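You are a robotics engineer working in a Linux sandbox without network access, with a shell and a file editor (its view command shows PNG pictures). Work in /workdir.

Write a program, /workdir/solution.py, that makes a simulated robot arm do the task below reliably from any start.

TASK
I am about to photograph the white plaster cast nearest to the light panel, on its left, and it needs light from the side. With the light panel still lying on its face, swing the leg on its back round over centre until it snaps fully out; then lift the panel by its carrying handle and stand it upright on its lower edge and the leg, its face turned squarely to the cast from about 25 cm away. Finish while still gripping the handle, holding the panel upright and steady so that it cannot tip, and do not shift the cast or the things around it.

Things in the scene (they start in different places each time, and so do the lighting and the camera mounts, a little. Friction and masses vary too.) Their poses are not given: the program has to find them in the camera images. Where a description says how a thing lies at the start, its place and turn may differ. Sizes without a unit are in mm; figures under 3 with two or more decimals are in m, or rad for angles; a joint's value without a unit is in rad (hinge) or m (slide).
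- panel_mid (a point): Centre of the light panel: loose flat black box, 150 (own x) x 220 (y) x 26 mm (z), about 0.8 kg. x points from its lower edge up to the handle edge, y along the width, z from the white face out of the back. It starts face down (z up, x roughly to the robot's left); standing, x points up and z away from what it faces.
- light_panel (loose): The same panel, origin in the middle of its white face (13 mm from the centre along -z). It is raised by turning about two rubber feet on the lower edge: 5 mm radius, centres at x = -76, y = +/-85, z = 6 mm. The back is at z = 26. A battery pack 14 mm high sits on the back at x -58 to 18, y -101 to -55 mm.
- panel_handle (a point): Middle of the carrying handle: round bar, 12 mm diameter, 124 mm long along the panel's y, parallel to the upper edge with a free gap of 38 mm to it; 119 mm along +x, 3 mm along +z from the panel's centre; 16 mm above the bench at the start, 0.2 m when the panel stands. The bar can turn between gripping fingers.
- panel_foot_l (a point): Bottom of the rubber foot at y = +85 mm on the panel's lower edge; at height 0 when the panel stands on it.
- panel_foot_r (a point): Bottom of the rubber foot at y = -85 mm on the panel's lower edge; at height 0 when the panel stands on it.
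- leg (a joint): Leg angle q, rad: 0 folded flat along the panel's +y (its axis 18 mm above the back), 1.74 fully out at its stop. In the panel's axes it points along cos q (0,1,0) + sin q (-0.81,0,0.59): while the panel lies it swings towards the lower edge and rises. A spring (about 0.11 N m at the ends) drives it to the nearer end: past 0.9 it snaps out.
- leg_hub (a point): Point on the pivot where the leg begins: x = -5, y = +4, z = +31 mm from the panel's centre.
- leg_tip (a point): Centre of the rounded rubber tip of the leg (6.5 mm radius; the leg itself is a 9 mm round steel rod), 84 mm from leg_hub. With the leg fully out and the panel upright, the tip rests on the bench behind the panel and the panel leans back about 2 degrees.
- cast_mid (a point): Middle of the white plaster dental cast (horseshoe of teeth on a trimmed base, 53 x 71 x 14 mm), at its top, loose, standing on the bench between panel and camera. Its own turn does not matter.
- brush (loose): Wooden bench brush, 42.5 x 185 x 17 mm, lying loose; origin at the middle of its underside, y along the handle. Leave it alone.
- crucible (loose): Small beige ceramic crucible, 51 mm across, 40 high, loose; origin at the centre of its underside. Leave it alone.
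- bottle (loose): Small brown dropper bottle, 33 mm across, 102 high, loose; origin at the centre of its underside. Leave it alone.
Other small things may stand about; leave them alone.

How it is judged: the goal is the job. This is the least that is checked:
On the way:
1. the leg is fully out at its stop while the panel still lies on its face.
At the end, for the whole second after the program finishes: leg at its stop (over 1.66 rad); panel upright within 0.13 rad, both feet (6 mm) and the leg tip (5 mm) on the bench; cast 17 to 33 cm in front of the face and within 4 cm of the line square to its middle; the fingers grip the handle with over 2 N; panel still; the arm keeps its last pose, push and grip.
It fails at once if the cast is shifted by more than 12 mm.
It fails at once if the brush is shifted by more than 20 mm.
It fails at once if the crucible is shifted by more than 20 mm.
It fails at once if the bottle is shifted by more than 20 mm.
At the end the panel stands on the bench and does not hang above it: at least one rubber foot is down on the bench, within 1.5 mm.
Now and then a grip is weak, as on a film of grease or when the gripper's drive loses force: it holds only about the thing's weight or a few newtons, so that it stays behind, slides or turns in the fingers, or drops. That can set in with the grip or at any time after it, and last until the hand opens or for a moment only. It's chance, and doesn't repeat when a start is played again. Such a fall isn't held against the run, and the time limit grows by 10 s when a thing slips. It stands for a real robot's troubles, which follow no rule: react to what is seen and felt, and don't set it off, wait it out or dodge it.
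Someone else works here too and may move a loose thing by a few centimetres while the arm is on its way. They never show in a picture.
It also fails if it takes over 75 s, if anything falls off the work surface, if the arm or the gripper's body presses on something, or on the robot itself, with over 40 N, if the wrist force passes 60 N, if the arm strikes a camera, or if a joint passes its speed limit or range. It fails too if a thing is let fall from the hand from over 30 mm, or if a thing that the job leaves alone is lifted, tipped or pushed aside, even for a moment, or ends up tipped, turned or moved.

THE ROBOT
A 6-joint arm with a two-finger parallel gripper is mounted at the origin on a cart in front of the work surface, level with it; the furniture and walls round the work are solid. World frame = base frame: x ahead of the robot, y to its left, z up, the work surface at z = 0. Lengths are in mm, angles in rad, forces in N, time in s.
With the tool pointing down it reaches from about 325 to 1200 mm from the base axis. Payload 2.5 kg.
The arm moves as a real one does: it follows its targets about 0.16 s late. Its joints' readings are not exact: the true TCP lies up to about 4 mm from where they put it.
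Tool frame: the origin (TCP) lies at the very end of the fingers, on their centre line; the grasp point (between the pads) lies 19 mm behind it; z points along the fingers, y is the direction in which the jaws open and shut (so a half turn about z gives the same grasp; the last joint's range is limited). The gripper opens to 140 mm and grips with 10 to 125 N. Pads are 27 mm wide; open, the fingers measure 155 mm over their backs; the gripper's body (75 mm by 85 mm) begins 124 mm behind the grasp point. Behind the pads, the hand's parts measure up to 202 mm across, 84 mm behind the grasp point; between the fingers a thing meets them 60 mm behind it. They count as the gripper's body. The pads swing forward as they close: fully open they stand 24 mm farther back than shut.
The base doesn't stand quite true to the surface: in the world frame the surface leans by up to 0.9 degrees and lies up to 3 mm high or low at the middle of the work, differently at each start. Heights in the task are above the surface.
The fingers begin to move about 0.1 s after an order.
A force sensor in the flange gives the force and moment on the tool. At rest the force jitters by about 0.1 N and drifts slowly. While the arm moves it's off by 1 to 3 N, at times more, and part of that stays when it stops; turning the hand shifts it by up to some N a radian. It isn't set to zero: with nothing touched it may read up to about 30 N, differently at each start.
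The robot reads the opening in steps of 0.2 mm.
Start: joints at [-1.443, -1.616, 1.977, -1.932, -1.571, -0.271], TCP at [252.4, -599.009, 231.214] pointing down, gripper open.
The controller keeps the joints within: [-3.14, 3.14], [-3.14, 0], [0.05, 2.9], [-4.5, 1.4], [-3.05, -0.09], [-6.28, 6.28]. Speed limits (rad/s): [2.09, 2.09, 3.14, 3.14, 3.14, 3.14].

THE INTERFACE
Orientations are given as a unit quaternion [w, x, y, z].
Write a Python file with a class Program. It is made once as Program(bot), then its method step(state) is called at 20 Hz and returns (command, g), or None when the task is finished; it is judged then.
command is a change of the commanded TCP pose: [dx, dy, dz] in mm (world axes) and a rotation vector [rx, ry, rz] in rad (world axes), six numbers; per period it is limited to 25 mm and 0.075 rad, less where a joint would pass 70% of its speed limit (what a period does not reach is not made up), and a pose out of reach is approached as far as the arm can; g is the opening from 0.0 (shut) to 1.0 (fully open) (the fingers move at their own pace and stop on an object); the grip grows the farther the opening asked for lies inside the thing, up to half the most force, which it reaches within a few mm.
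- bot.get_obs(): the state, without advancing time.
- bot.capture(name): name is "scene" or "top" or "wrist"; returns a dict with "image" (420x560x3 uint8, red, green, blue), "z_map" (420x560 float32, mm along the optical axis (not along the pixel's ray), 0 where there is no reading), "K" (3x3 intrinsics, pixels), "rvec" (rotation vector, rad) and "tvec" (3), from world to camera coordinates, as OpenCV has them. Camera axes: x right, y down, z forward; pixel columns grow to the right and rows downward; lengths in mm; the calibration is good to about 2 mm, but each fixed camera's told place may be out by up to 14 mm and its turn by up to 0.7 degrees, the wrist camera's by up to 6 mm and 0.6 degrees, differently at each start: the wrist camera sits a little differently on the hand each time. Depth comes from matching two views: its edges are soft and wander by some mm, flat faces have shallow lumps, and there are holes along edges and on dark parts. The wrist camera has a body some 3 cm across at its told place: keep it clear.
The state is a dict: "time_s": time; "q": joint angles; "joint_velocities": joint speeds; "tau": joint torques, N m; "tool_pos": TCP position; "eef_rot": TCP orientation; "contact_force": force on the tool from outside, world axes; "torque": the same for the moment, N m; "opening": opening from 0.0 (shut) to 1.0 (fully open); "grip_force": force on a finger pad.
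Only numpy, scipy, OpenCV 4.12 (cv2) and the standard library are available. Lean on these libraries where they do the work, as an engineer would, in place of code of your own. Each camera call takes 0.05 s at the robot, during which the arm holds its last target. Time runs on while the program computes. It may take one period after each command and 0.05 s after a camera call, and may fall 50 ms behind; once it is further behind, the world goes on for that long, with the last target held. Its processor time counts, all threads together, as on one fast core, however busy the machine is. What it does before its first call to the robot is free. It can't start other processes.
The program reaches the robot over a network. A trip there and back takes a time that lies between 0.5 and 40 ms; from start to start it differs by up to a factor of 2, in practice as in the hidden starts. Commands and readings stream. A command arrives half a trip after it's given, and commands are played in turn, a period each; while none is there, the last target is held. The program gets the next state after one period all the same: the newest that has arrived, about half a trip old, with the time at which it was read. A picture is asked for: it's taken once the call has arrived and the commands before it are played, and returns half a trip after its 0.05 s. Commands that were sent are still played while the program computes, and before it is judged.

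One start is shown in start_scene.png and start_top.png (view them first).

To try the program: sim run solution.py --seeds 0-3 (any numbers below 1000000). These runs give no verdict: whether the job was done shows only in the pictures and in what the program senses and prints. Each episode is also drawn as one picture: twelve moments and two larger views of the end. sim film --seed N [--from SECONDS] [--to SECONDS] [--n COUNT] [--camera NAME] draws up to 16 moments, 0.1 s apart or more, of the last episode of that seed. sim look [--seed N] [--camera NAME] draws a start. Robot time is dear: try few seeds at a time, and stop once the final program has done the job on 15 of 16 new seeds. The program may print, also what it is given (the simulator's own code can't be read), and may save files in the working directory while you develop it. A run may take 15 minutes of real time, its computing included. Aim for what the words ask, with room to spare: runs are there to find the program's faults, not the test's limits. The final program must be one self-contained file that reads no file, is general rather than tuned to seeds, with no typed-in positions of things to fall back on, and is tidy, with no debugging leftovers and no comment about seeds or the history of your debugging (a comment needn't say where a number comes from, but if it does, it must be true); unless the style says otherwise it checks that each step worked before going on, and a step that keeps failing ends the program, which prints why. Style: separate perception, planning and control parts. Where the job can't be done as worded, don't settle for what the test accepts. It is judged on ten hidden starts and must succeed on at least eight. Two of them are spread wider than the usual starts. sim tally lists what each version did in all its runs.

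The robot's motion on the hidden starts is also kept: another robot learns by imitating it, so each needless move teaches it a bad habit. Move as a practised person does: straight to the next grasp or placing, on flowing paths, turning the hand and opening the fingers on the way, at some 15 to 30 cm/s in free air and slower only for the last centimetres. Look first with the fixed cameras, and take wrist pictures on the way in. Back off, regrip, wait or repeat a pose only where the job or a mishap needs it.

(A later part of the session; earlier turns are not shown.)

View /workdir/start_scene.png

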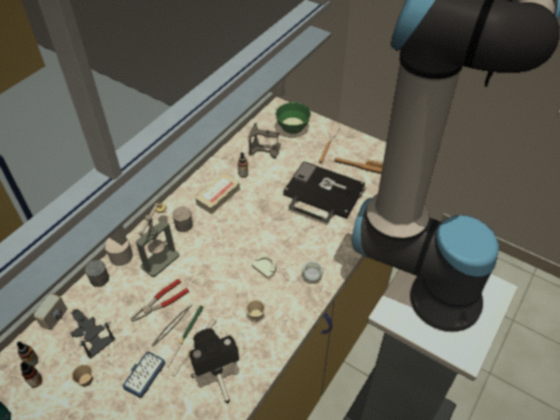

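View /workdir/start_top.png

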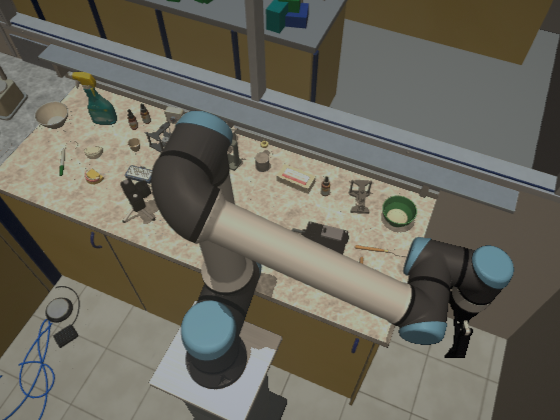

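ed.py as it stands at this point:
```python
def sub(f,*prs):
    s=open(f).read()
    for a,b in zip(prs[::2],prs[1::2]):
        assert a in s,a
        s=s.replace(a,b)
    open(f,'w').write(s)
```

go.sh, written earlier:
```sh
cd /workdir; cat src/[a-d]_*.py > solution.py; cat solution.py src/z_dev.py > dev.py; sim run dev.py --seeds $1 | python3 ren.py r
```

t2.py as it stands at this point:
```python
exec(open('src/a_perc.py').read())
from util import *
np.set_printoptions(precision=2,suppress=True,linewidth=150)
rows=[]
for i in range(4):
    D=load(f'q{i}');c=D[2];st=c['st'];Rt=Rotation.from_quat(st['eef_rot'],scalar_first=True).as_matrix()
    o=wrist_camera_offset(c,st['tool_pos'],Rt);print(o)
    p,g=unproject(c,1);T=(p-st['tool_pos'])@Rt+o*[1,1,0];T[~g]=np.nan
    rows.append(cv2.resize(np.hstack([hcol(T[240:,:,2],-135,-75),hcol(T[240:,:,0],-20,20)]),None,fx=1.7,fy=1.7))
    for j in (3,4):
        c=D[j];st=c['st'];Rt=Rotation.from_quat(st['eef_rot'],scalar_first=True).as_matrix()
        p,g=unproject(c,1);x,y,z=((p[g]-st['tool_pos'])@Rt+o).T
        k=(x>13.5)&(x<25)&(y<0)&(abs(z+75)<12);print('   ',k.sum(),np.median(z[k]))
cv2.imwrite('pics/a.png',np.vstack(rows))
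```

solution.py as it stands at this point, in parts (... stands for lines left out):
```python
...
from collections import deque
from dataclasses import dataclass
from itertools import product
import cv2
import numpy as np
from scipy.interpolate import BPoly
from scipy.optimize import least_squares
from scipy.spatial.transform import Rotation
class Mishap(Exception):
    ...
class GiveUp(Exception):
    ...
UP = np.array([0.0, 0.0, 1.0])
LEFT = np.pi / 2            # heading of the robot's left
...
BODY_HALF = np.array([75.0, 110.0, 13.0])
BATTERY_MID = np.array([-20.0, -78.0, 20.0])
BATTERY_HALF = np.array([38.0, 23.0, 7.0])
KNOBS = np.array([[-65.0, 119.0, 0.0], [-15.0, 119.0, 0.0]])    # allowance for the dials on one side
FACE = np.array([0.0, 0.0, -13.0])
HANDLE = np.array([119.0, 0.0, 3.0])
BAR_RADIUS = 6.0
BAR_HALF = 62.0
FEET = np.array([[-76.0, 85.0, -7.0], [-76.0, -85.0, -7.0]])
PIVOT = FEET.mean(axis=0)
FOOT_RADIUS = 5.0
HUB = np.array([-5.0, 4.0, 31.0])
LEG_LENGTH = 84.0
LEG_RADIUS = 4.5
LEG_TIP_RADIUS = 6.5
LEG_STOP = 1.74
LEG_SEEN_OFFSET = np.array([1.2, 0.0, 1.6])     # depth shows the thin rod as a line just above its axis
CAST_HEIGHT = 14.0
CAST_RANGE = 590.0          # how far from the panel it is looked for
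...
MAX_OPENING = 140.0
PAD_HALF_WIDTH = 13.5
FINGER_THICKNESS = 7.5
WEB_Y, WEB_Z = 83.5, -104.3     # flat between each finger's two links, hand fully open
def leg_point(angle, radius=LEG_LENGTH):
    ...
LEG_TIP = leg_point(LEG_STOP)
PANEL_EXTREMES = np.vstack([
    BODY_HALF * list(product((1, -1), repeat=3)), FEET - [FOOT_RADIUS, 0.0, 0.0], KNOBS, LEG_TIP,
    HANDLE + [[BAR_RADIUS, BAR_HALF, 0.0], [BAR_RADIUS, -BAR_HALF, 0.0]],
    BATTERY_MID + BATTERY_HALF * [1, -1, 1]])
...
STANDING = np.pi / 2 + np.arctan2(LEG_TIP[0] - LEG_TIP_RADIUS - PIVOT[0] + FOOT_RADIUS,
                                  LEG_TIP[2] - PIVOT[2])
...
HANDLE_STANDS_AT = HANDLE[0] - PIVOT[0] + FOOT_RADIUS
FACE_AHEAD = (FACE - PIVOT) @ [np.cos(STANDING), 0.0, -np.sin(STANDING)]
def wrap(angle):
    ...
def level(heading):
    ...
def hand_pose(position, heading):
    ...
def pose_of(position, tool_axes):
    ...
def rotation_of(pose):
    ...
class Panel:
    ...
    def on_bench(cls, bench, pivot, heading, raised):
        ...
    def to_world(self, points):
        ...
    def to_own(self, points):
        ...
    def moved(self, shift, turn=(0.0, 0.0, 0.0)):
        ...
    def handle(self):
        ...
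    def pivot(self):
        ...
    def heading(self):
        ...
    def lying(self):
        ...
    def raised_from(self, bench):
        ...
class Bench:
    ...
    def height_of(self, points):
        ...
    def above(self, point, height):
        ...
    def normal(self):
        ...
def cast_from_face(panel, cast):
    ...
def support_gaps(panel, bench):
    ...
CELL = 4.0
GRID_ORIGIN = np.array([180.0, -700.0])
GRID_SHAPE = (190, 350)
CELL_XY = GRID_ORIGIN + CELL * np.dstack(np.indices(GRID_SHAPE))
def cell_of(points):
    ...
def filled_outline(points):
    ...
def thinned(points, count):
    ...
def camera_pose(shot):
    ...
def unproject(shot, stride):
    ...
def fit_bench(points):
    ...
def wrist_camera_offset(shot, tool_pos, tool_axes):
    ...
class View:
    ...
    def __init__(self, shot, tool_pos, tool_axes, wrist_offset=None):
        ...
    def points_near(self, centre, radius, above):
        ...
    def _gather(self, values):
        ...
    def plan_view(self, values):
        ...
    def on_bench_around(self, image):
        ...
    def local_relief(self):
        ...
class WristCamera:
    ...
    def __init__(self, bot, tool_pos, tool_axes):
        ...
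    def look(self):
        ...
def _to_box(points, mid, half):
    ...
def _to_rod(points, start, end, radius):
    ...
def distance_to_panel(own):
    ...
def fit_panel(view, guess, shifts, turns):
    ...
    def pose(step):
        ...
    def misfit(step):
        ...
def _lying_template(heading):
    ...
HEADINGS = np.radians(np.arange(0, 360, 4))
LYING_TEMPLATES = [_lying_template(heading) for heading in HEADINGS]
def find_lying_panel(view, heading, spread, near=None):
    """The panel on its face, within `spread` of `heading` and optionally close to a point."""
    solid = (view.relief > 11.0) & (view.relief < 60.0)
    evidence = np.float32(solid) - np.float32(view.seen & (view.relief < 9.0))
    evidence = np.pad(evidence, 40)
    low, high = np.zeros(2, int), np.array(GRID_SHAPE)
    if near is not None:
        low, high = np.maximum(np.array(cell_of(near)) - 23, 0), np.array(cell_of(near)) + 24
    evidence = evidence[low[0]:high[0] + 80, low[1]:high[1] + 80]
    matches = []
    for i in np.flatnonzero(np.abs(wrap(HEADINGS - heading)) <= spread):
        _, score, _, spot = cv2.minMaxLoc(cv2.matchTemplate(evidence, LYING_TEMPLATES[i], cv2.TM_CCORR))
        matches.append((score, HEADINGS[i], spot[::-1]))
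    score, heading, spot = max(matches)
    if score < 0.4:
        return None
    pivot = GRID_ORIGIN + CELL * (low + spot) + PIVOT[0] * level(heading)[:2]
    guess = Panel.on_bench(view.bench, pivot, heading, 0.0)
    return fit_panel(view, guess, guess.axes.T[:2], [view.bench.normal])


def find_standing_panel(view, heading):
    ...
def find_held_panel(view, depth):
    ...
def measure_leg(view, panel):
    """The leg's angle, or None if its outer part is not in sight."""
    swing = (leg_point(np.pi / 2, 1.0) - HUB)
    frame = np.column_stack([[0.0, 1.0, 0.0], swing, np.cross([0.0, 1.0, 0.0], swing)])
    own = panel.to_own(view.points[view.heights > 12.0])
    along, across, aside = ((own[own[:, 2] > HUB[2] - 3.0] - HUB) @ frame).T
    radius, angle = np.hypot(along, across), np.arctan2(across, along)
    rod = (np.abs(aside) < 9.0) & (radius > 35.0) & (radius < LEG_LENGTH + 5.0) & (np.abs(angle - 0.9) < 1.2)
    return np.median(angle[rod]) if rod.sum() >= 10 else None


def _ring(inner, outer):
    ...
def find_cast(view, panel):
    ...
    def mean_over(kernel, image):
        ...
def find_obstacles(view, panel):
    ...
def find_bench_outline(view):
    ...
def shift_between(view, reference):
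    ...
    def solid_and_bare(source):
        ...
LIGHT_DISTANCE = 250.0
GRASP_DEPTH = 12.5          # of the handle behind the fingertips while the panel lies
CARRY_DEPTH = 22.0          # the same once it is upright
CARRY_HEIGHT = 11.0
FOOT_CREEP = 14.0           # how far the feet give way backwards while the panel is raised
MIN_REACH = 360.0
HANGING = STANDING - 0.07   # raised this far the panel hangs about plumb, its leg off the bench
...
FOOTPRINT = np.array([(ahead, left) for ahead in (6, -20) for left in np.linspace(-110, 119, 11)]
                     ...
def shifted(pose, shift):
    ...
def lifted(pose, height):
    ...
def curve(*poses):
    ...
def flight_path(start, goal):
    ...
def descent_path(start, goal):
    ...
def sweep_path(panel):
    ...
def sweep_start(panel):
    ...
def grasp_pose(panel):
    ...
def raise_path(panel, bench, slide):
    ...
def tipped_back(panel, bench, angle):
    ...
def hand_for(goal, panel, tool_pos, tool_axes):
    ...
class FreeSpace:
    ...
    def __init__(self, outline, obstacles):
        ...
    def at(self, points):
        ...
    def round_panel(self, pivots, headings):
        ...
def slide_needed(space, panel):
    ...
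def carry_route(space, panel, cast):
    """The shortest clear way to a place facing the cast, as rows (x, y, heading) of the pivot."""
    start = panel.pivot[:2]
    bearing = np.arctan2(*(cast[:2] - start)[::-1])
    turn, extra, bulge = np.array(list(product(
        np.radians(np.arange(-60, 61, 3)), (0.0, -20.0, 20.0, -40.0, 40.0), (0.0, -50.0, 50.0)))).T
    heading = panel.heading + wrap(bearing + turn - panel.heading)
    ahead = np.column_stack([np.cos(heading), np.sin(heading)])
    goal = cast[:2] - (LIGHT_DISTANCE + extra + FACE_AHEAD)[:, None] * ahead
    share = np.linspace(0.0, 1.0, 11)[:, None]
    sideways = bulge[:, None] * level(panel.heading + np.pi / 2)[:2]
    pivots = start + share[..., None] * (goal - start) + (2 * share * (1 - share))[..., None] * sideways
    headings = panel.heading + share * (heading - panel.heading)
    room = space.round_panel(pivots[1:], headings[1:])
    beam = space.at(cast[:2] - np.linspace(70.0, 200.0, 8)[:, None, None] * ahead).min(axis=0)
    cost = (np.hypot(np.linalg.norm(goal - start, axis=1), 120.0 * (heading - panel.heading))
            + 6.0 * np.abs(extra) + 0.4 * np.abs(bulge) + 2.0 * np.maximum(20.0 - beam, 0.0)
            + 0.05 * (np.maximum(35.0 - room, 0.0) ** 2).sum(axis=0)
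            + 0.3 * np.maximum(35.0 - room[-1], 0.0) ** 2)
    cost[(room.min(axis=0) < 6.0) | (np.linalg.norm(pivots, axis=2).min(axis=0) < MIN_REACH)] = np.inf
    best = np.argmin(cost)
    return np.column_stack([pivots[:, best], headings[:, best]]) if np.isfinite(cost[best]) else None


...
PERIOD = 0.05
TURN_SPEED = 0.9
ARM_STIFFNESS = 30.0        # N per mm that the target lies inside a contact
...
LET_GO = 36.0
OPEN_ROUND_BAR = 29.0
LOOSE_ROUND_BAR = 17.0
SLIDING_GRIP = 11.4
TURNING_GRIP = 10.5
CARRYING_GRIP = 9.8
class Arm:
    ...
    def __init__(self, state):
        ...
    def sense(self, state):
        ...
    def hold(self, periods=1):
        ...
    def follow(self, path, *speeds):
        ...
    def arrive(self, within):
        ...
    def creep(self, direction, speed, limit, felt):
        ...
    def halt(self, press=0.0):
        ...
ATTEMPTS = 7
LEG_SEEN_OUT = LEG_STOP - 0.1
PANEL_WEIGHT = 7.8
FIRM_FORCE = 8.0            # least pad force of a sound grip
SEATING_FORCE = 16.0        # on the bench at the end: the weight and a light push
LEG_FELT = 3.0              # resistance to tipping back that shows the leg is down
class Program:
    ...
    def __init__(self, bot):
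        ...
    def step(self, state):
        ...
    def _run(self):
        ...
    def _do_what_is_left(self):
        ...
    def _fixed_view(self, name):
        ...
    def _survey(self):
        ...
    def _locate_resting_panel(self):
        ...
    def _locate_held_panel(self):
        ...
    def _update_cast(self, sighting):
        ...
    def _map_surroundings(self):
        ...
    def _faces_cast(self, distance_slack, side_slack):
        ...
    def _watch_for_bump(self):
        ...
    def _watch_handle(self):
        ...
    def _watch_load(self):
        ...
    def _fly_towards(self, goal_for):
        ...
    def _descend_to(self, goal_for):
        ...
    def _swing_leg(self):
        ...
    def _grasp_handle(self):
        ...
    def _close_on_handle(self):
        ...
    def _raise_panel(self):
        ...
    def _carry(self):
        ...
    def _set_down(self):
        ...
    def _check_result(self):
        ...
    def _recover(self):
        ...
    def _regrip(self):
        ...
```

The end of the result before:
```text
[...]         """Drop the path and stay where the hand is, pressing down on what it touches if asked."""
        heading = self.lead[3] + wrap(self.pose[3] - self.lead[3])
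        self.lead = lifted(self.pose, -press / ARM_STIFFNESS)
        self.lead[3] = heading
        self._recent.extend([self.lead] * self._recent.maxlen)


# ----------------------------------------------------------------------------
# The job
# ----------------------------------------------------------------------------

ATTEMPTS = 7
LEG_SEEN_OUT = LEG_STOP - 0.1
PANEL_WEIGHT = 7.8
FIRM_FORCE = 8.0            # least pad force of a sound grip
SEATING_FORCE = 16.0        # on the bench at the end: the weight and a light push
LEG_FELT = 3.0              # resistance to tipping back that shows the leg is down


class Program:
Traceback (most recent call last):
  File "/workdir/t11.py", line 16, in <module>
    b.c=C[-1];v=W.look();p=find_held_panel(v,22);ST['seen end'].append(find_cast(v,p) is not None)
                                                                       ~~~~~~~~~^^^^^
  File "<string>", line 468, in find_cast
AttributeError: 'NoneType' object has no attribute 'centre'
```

```bash
cd /workdir; sed -i 's/range(24)/range(1,24)/' t11.py; python3 t11.py; for s in $(seq 200 239); do sim look --seed $s --camera scene >/dev/null; done; python3 -c "
import cv2,numpy as np
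ims=[]
for s in range(200,240):
    im=cv2.imread(f'pics/look_{s}.png')[130:380,150:400].copy();cv2.putText(im,str(s),(5,20),0,.6,(0,255,255),2);ims.append(im)
cv2.imwrite('pics/a.png',np.vstack([np.hstack(ims[i:i+8]) for i in range(0,40,8)]))
"
```

View /workdir/pics/a.png

```text
web 23 [237.  285.8 340.  419. ]
inner 23 [ 857.  887.  960. 1148.]
('tmpl', False) 23 [0.56 0.63 0.69 0.74]
('inl', False, True) 23 [0.9  0.91 0.93 0.95]
npts 108 [1000. 1000. 1000. 1000.]
('cast', False) 23 [0.81 0.89 0.97 1.  ]
rival 46 [0.04 0.08 0.26 0.47]
('tmpl', True) 62 [0.66 0.68 0.71 0.77]
('inl', True, True) 62 [0.99 0.99 0.99 1.  ]
rod 22 [217.  233.5 276.5 311. ]
('inl', True, False) 23 [0.95 0.96 0.97 0.98]
seen end 23 [1. 1. 1. 1.]
('cast', True) 23 [0.91 0.96 0.98 1.  ]
[ WARN:0@0.019] global loadsave.cpp:275 findDecoder imread_('pics/look_200.png'): can't open/read file: check file path/integrity
Traceback (most recent call last):
  File "<string>", line 5, in <module>
    im=cv2.imread(f'pics/look_{s}.png')[130:380,150:400].copy();cv2.putText(im,str(s),(5,20),0,.6,(0,255,255),2);ims.append(im)
       ~~~~~~~~~~~~~~~~~~~~~~~~~~~~~~~~^^^^^^^^^^^^^^^^^
TypeError: 'NoneType' object is not subscriptable
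```

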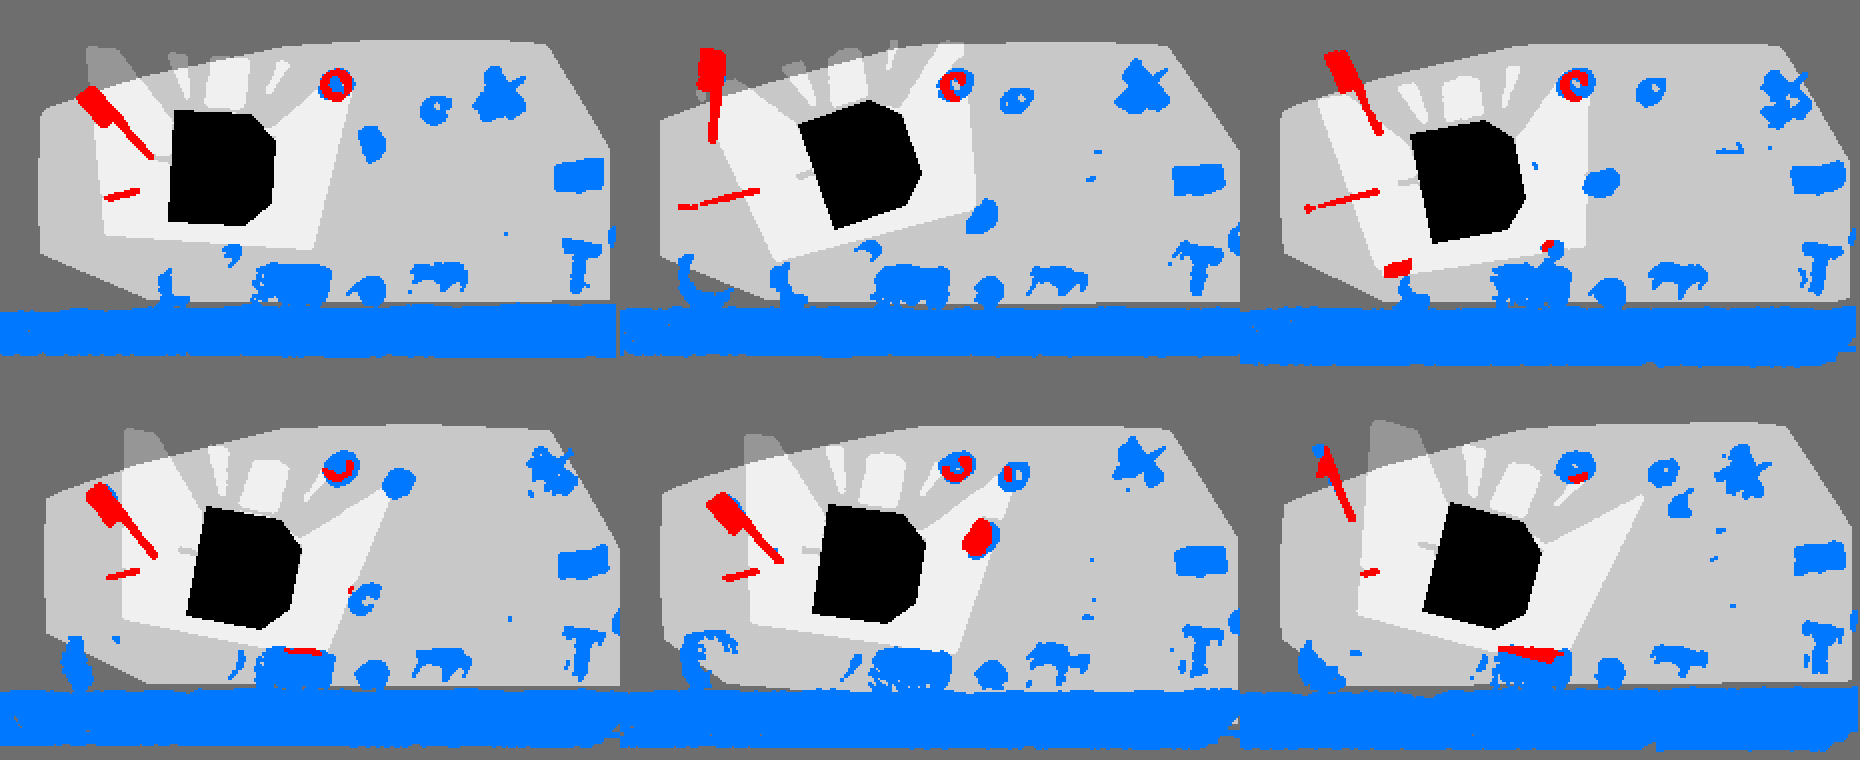

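```bash
cd /workdir; python3 - <<'E'
from ed import sub
sub('src/a_perc.py','if score < 0.4:','if score < 0.33:','swing = (leg_point(np.pi / 2, 1.0) - HUB)','swing = leg_point(np.pi / 2, 1.0) - HUB')
sub('src/b_plan.py','''    cost = (np.hypot''','''    # Little travel, the right distance, nothing in the beam, and room on the way and at the end.
    cost = (np.hypot''')
E
cat src/[a-d]_*.py > solution.py; sim run solution.py --seeds 1000-1007
```

```text
seed 1000: ran (11.67 s)
  peaks (forces smoothed over 0.04 s; joint_speed as a share of its limit): {'wrist_N': 13.68, 'joint_speed': 0.26}; upsets: ['light_panel was moved 30 mm at 1.6 s']
  printed:
    Mishap: the grip is fading.
    Done: the cast is 246 mm from the face and 3 mm off its middle.
seed 1001: ran (14.44 s)
  peaks (forces smoothed over 0.04 s; joint_speed as a share of its limit): {'wrist_N': 13.87, 'joint_speed': 0.22}; upsets: ['light_panel was moved 31 mm at 1.9 s']
  printed:
    Mishap: the handle slipped out of the fingers.
    Done: the cast is 250 mm from the face and 5 mm off its middle.
seed 1002: ran (11.67 s)
  peaks (forces smoothed over 0.04 s; joint_speed as a share of its limit): {'wrist_N': 14.38, 'joint_speed': 0.24}
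  printed:
    Done: the cast is 244 mm from the face and 5 mm off its middle.
seed 1003: ran (12.32 s)
  peaks (forces smoothed over 0.04 s; joint_speed as a share of its limit): {'wrist_N': 14.73, 'joint_speed': 0.31}; upsets: ['light_panel was moved 34 mm at 1.7 s']
  printed:
    Done: the cast is 250 mm from the face and 3 mm off its middle.
seed 1004: ran (12.17 s)
  peaks (forces smoothed over 0.04 s; joint_speed as a share of its limit): {'wrist_N': 13.93, 'joint_speed': 0.24}; upsets: ['light_panel was moved 32 mm at 1.8 s']
  printed:
    Done: the cast is 248 mm from the face and 3 mm off its middle.
seed 1005: ran (12.77 s)
  peaks (forces smoothed over 0.04 s; joint_speed as a share of its limit): {'wrist_N': 15.47, 'joint_speed': 0.23}
  printed:
    Done: the cast is 249 mm from the face and 1 mm off its middle.
seed 1006: ran (11.95 s, 0.07 s of it while the program computed)
  peaks (forces smoothed over 0.04 s; joint_speed as a share of its limit): {'wrist_N': 13.65, 'joint_speed': 0.24}; upsets: ['light_panel was moved 27 mm at 2.0 s']
  printed:
    Done: the cast is 252 mm from the face and 6 mm off its middle.
seed 1007: ran (12.37 s)
  peaks (forces smoothed over 0.04 s; joint_speed as a share of its limit): {'wrist_N': 18.6, 'joint_speed': 0.28}; upsets: ['light_panel was moved 19 mm at 2.0 s']
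  printed:
    Done: the cast is 246 mm from the face and 0 mm off its middle.
seed 1000 drawn, picture: /workdir/pics/film_59_1000.png
seed 1001 drawn, picture: /workdir/pics/film_59_1001.png
seed 1002 drawn, picture: /workdir/pics/film_59_1002.png
seed 1003 drawn, picture: /workdir/pics/film_59_1003.png
seed 1004 drawn, picture: /workdir/pics/film_59_1004.png
seed 1005 drawn, picture: /workdir/pics/film_59_1005.png
seed 1006 drawn, picture: /workdir/pics/film_59_1006.png
seed 1007 drawn, picture: /workdir/pics/film_59_1007.png
8 run
```

```bash
cd /workdir; sim run solution.py --seeds 1008-1015; sim tally | tail -5; python3 -c "
import cv2,numpy as np,glob
ims=[]
for s in range(1000,1016):
    im=cv2.resize(cv2.imread(glob.glob(f'pics/film_*_{s}.png')[0])[675:],None,fx=.8,fy=.8,interpolation=cv2.INTER_AREA);cv2.putText(im,str(s),(5,40),0,.8,(0,0,255),2);ims.append(im)
for n,k in (('a',0),('b',8)): cv2.imwrite(f'pics/{n}.png',np.vstack([np.hstack(ims[i:i+2]) for i in range(k,k+8,2)]))
"
```

View /workdir/pics/a.png

View /workdir/pics/b.png

```text
seed 1008: ran (11.63 s)
  peaks (forces smoothed over 0.04 s; joint_speed as a share of its limit): {'wrist_N': 13.57, 'joint_speed': 0.37}; upsets: ['light_panel was moved 19 mm at 1.6 s']
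  printed:
    Done: the cast is 252 mm from the face and 5 mm off its middle.
seed 1009: ran (13.42 s)
  peaks (forces smoothed over 0.04 s; joint_speed as a share of its limit): {'wrist_N': 15.36, 'joint_speed': 0.27}; upsets: ['light_panel was moved 32 mm at 1.7 s']
  printed:
    Mishap: the hand no longer feels the panel's weight.
    Done: the cast is 258 mm from the face and 4 mm off its middle.
seed 1010: ran (12.33 s)
  peaks (forces smoothed over 0.04 s; joint_speed as a share of its limit): {'wrist_N': 14.44, 'joint_speed': 0.32}
  printed:
    Done: the cast is 252 mm from the face and 1 mm off its middle.
seed 1011: ran (13.13 s)
  peaks (forces smoothed over 0.04 s; joint_speed as a share of its limit): {'wrist_N': 13.82, 'joint_speed': 0.26}; upsets: ['light_panel was moved 32 mm at 2.0 s']
  printed:
    Done: the cast is 248 mm from the face and 3 mm off its middle.
seed 1012: ran (11.57 s)
  peaks (forces smoothed over 0.04 s; joint_speed as a share of its limit): {'wrist_N': 13.54, 'joint_speed': 0.27}
  printed:
    Done: the cast is 247 mm from the face and 3 mm off its middle.
seed 1013: ran (12.43 s)
  peaks (forces smoothed over 0.04 s; joint_speed as a share of its limit): {'wrist_N': 15.07, 'joint_speed': 0.23}; upsets: ['light_panel was moved 30 mm at 1.9 s']
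  printed:
    Done: the cast is 249 mm from the face and 5 mm off its middle.
seed 1014: ran (14.17 s)
  peaks (forces smoothed over 0.04 s; joint_speed as a share of its limit): {'wrist_N': 14.73, 'joint_speed': 0.27}
  printed:
    Mishap: the grip is fading.
    Done: the cast is 260 mm from the face and 5 mm off its middle.
seed 1015: ran (12.78 s)
  peaks (forces smoothed over 0.04 s; joint_speed as a share of its limit): {'wrist_N': 13.57, 'joint_speed': 0.28}; upsets: ['light_panel was moved 29 mm at 1.7 s']
  printed:
    Done: the cast is 250 mm from the face and 3 mm off its middle.
seed 1008 drawn, picture: /workdir/pics/film_67_1008.png
seed 1009 drawn, picture: /workdir/pics/film_67_1009.png
seed 1010 drawn, picture: /workdir/pics/film_67_1010.png
seed 1011 drawn, picture: /workdir/pics/film_67_1011.png
seed 1012 drawn, picture: /workdir/pics/film_67_1012.png
seed 1013 drawn, picture: /workdir/pics/film_67_1013.png
seed 1014 drawn, picture: /workdir/pics/film_67_1014.png
seed 1015 drawn, picture: /workdir/pics/film_67_1015.png
8 run
version 10, dev.py: 6 runs, on seeds 8-9,15-18; peak wrist force 17 N, highest fall 0 mm, largest shift of a thing to be left alone 0 mm
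version 11, fault.py: 1 runs, on seeds 21; peak wrist force 14 N, highest fall 1 mm, largest shift of a thing to be left alone 0 mm
version 12, fault.py: 1 runs, on seeds 22; peak wrist force 15 N, highest fall 31 mm, largest shift of a thing to be left alone 0 mm
version 13, fault.py: 1 runs, on seeds 23; peak wrist force 12 N, highest fall 1 mm, largest shift of a thing to be left alone 0 mm
version 14, solution.py as it stands: 16 runs, on seeds 1000-1015; peak wrist force 19 N, highest fall 0 mm, largest shift of a thing to be left alone 0 mm
```

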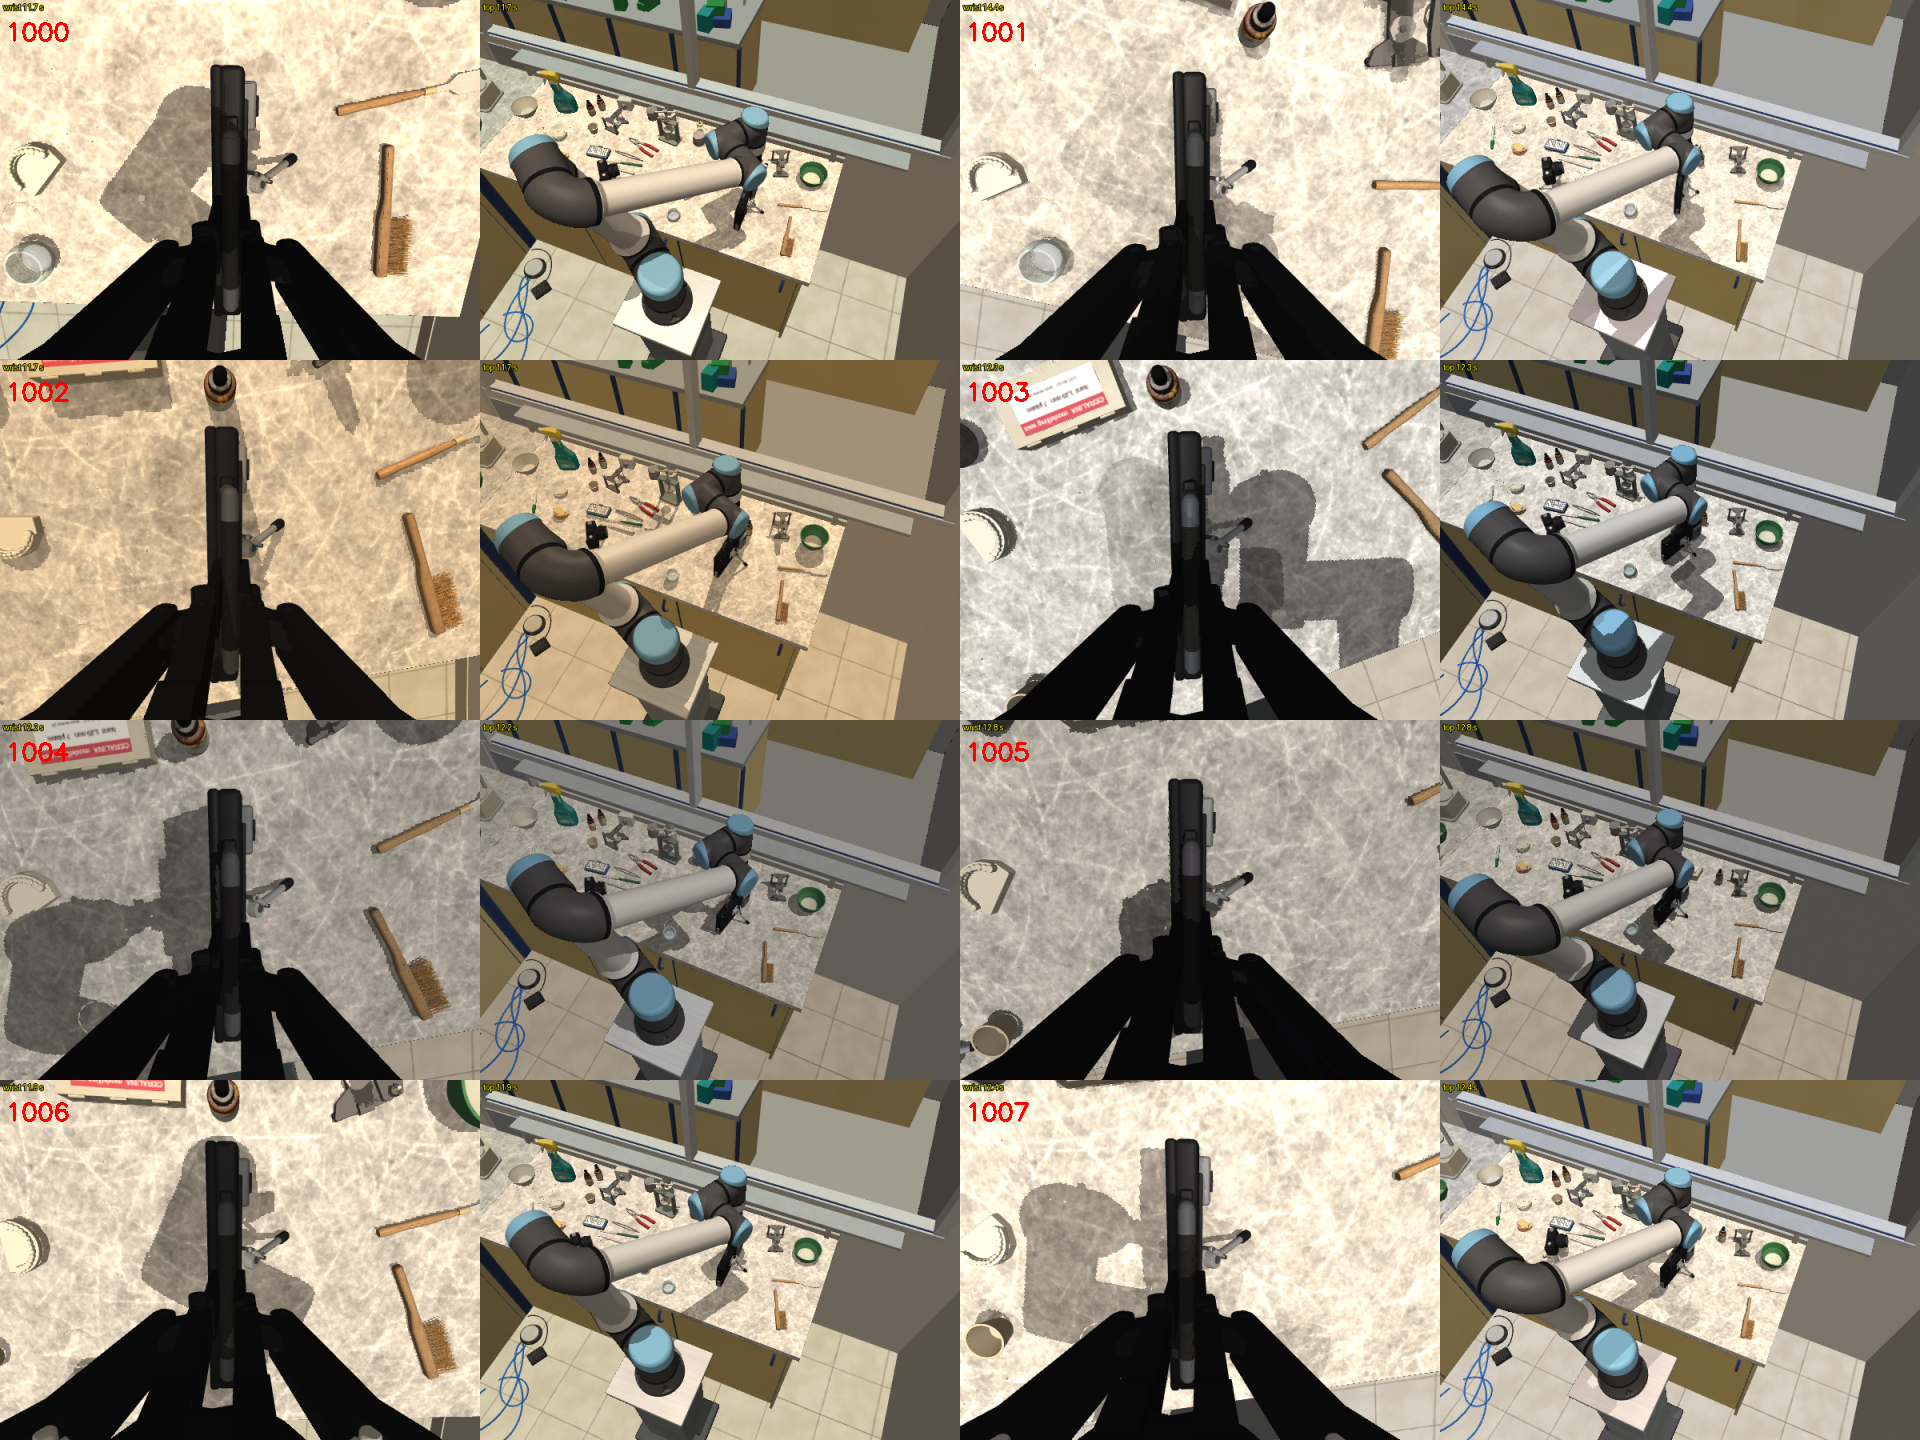

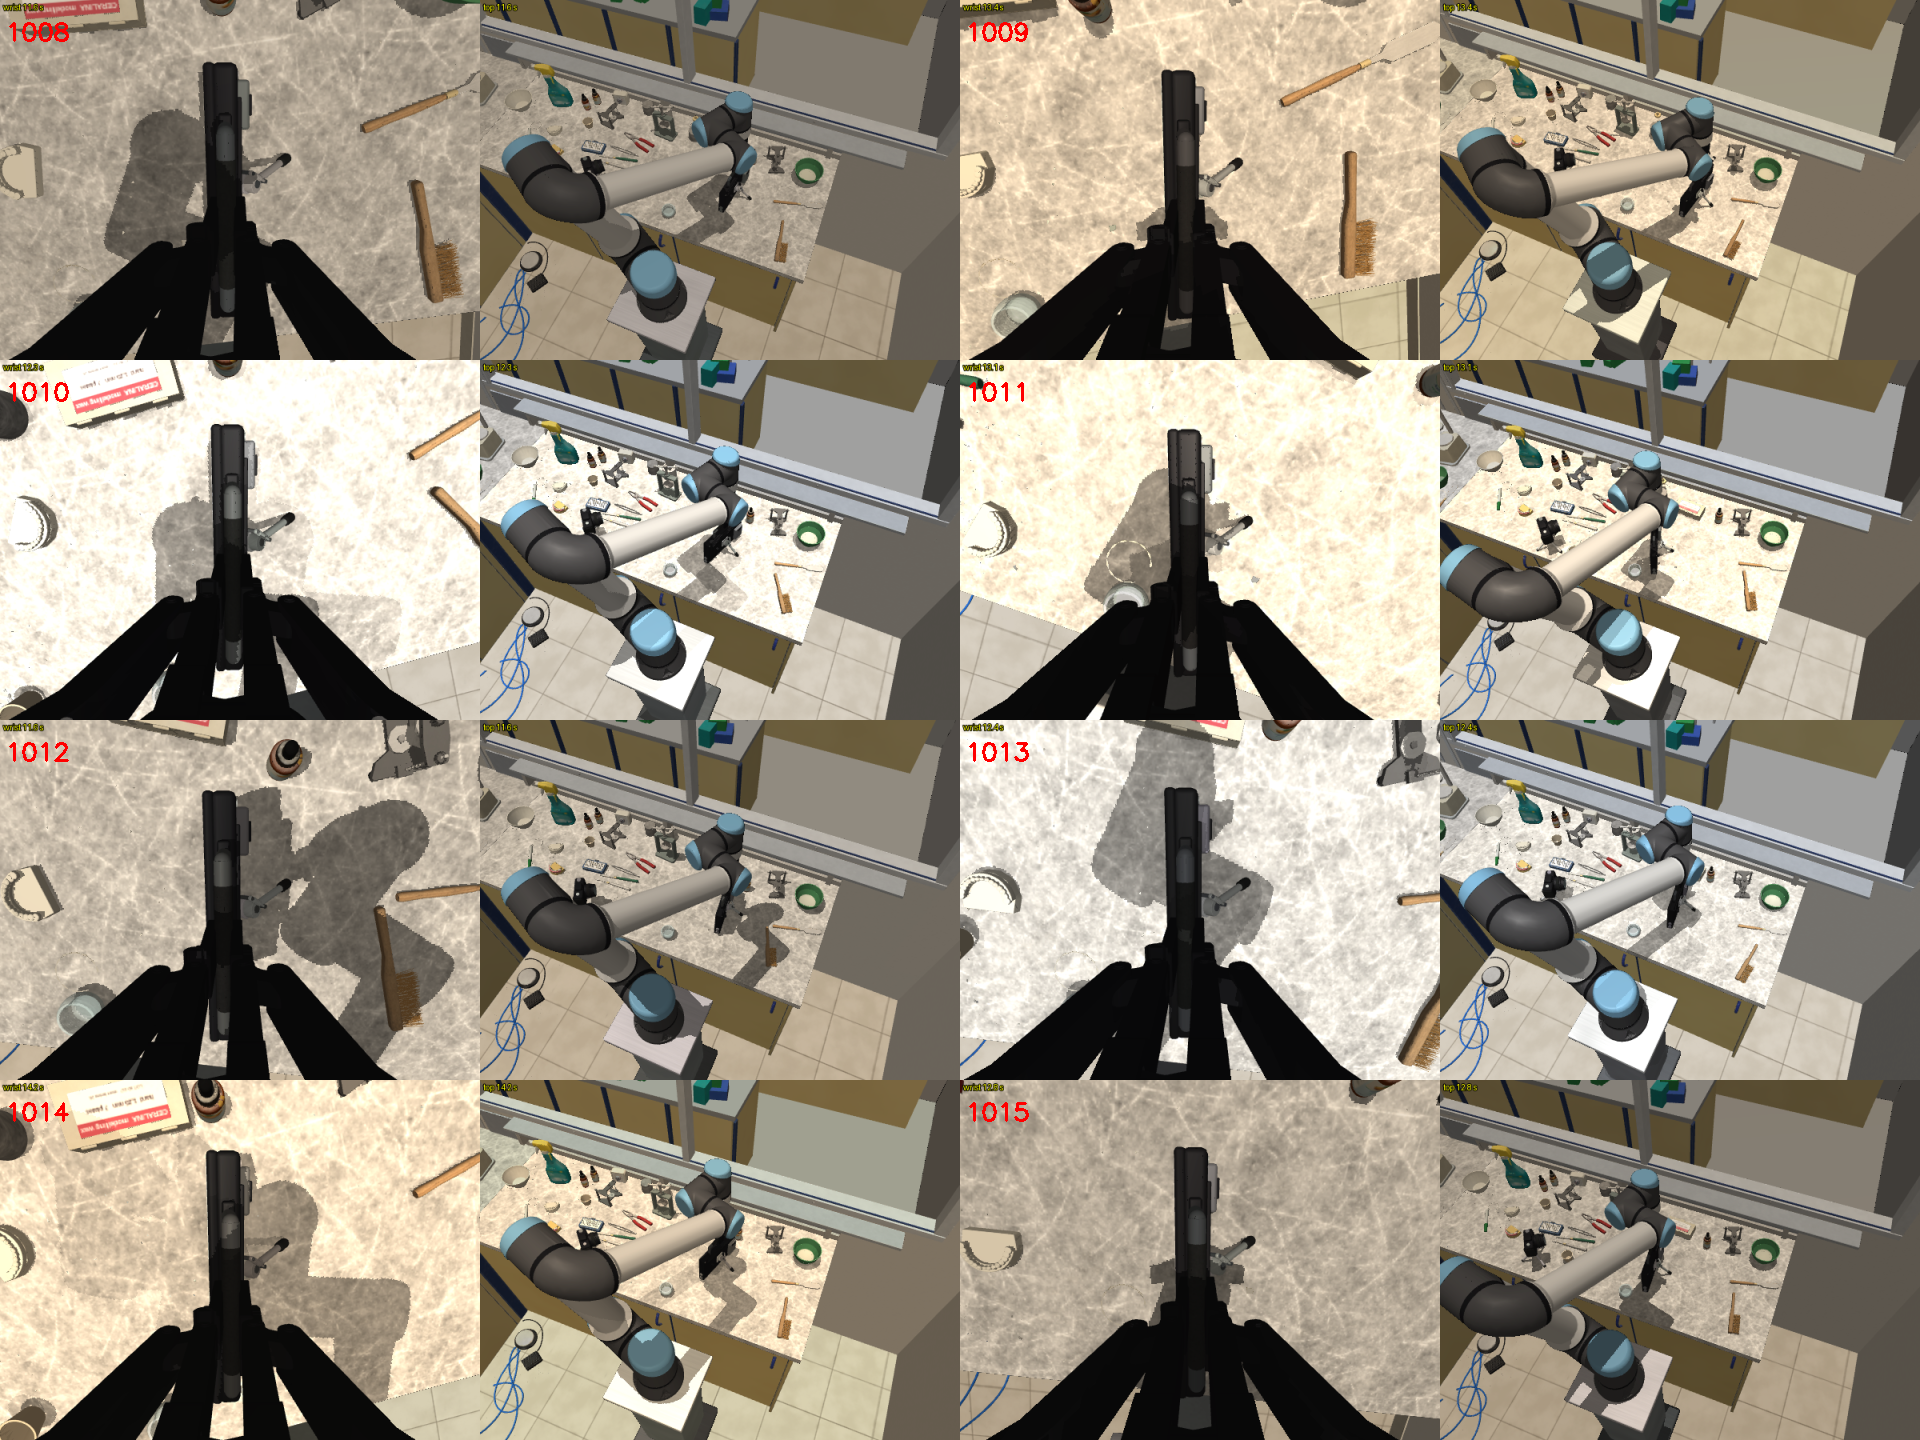

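```bash
cd /workdir; grep -nEi "seed|debug|DBG|pickle|open\(|TODO" solution.py; grep -n "print(" solution.py; python3 - <<'E'
import ast,re
s=open('solution.py').read();t=ast.parse(s)
names={n.name for n in ast.walk(t) if isinstance(n,(ast.FunctionDef,ast.ClassDef))}|set(re.findall(r'^([A-Z_]+) =',s,re.M))
print('used once:',[n for n in names if len(re.findall(r'\b'+n+r'\b',s))<2])
E
mkdir -p scratch; mv t[0-9]*.py tr.py util.py ren.py ed.py inj.py fault.py dev.py probe.py z_keep.py go.sh src data scratch/; ls; sim tally | tail -1
```

```text
806:                    print(f"Mishap: {mishap}.")
813:            print(f"Stopped: {cause}.")
1063:        print(f"Done: the cast is {ahead:.0f} mm from the face and {abs(aside):.0f} mm off its middle.")
used once: ['Program']
pics
scratch
solution.py
start_scene.png
start_top.png
version 14, solution.py as it stands: 16 runs, on seeds 1000-1015; peak wrist force 19 N, highest fall 0 mm, largest shift of a thing to be left alone 0 mm
```

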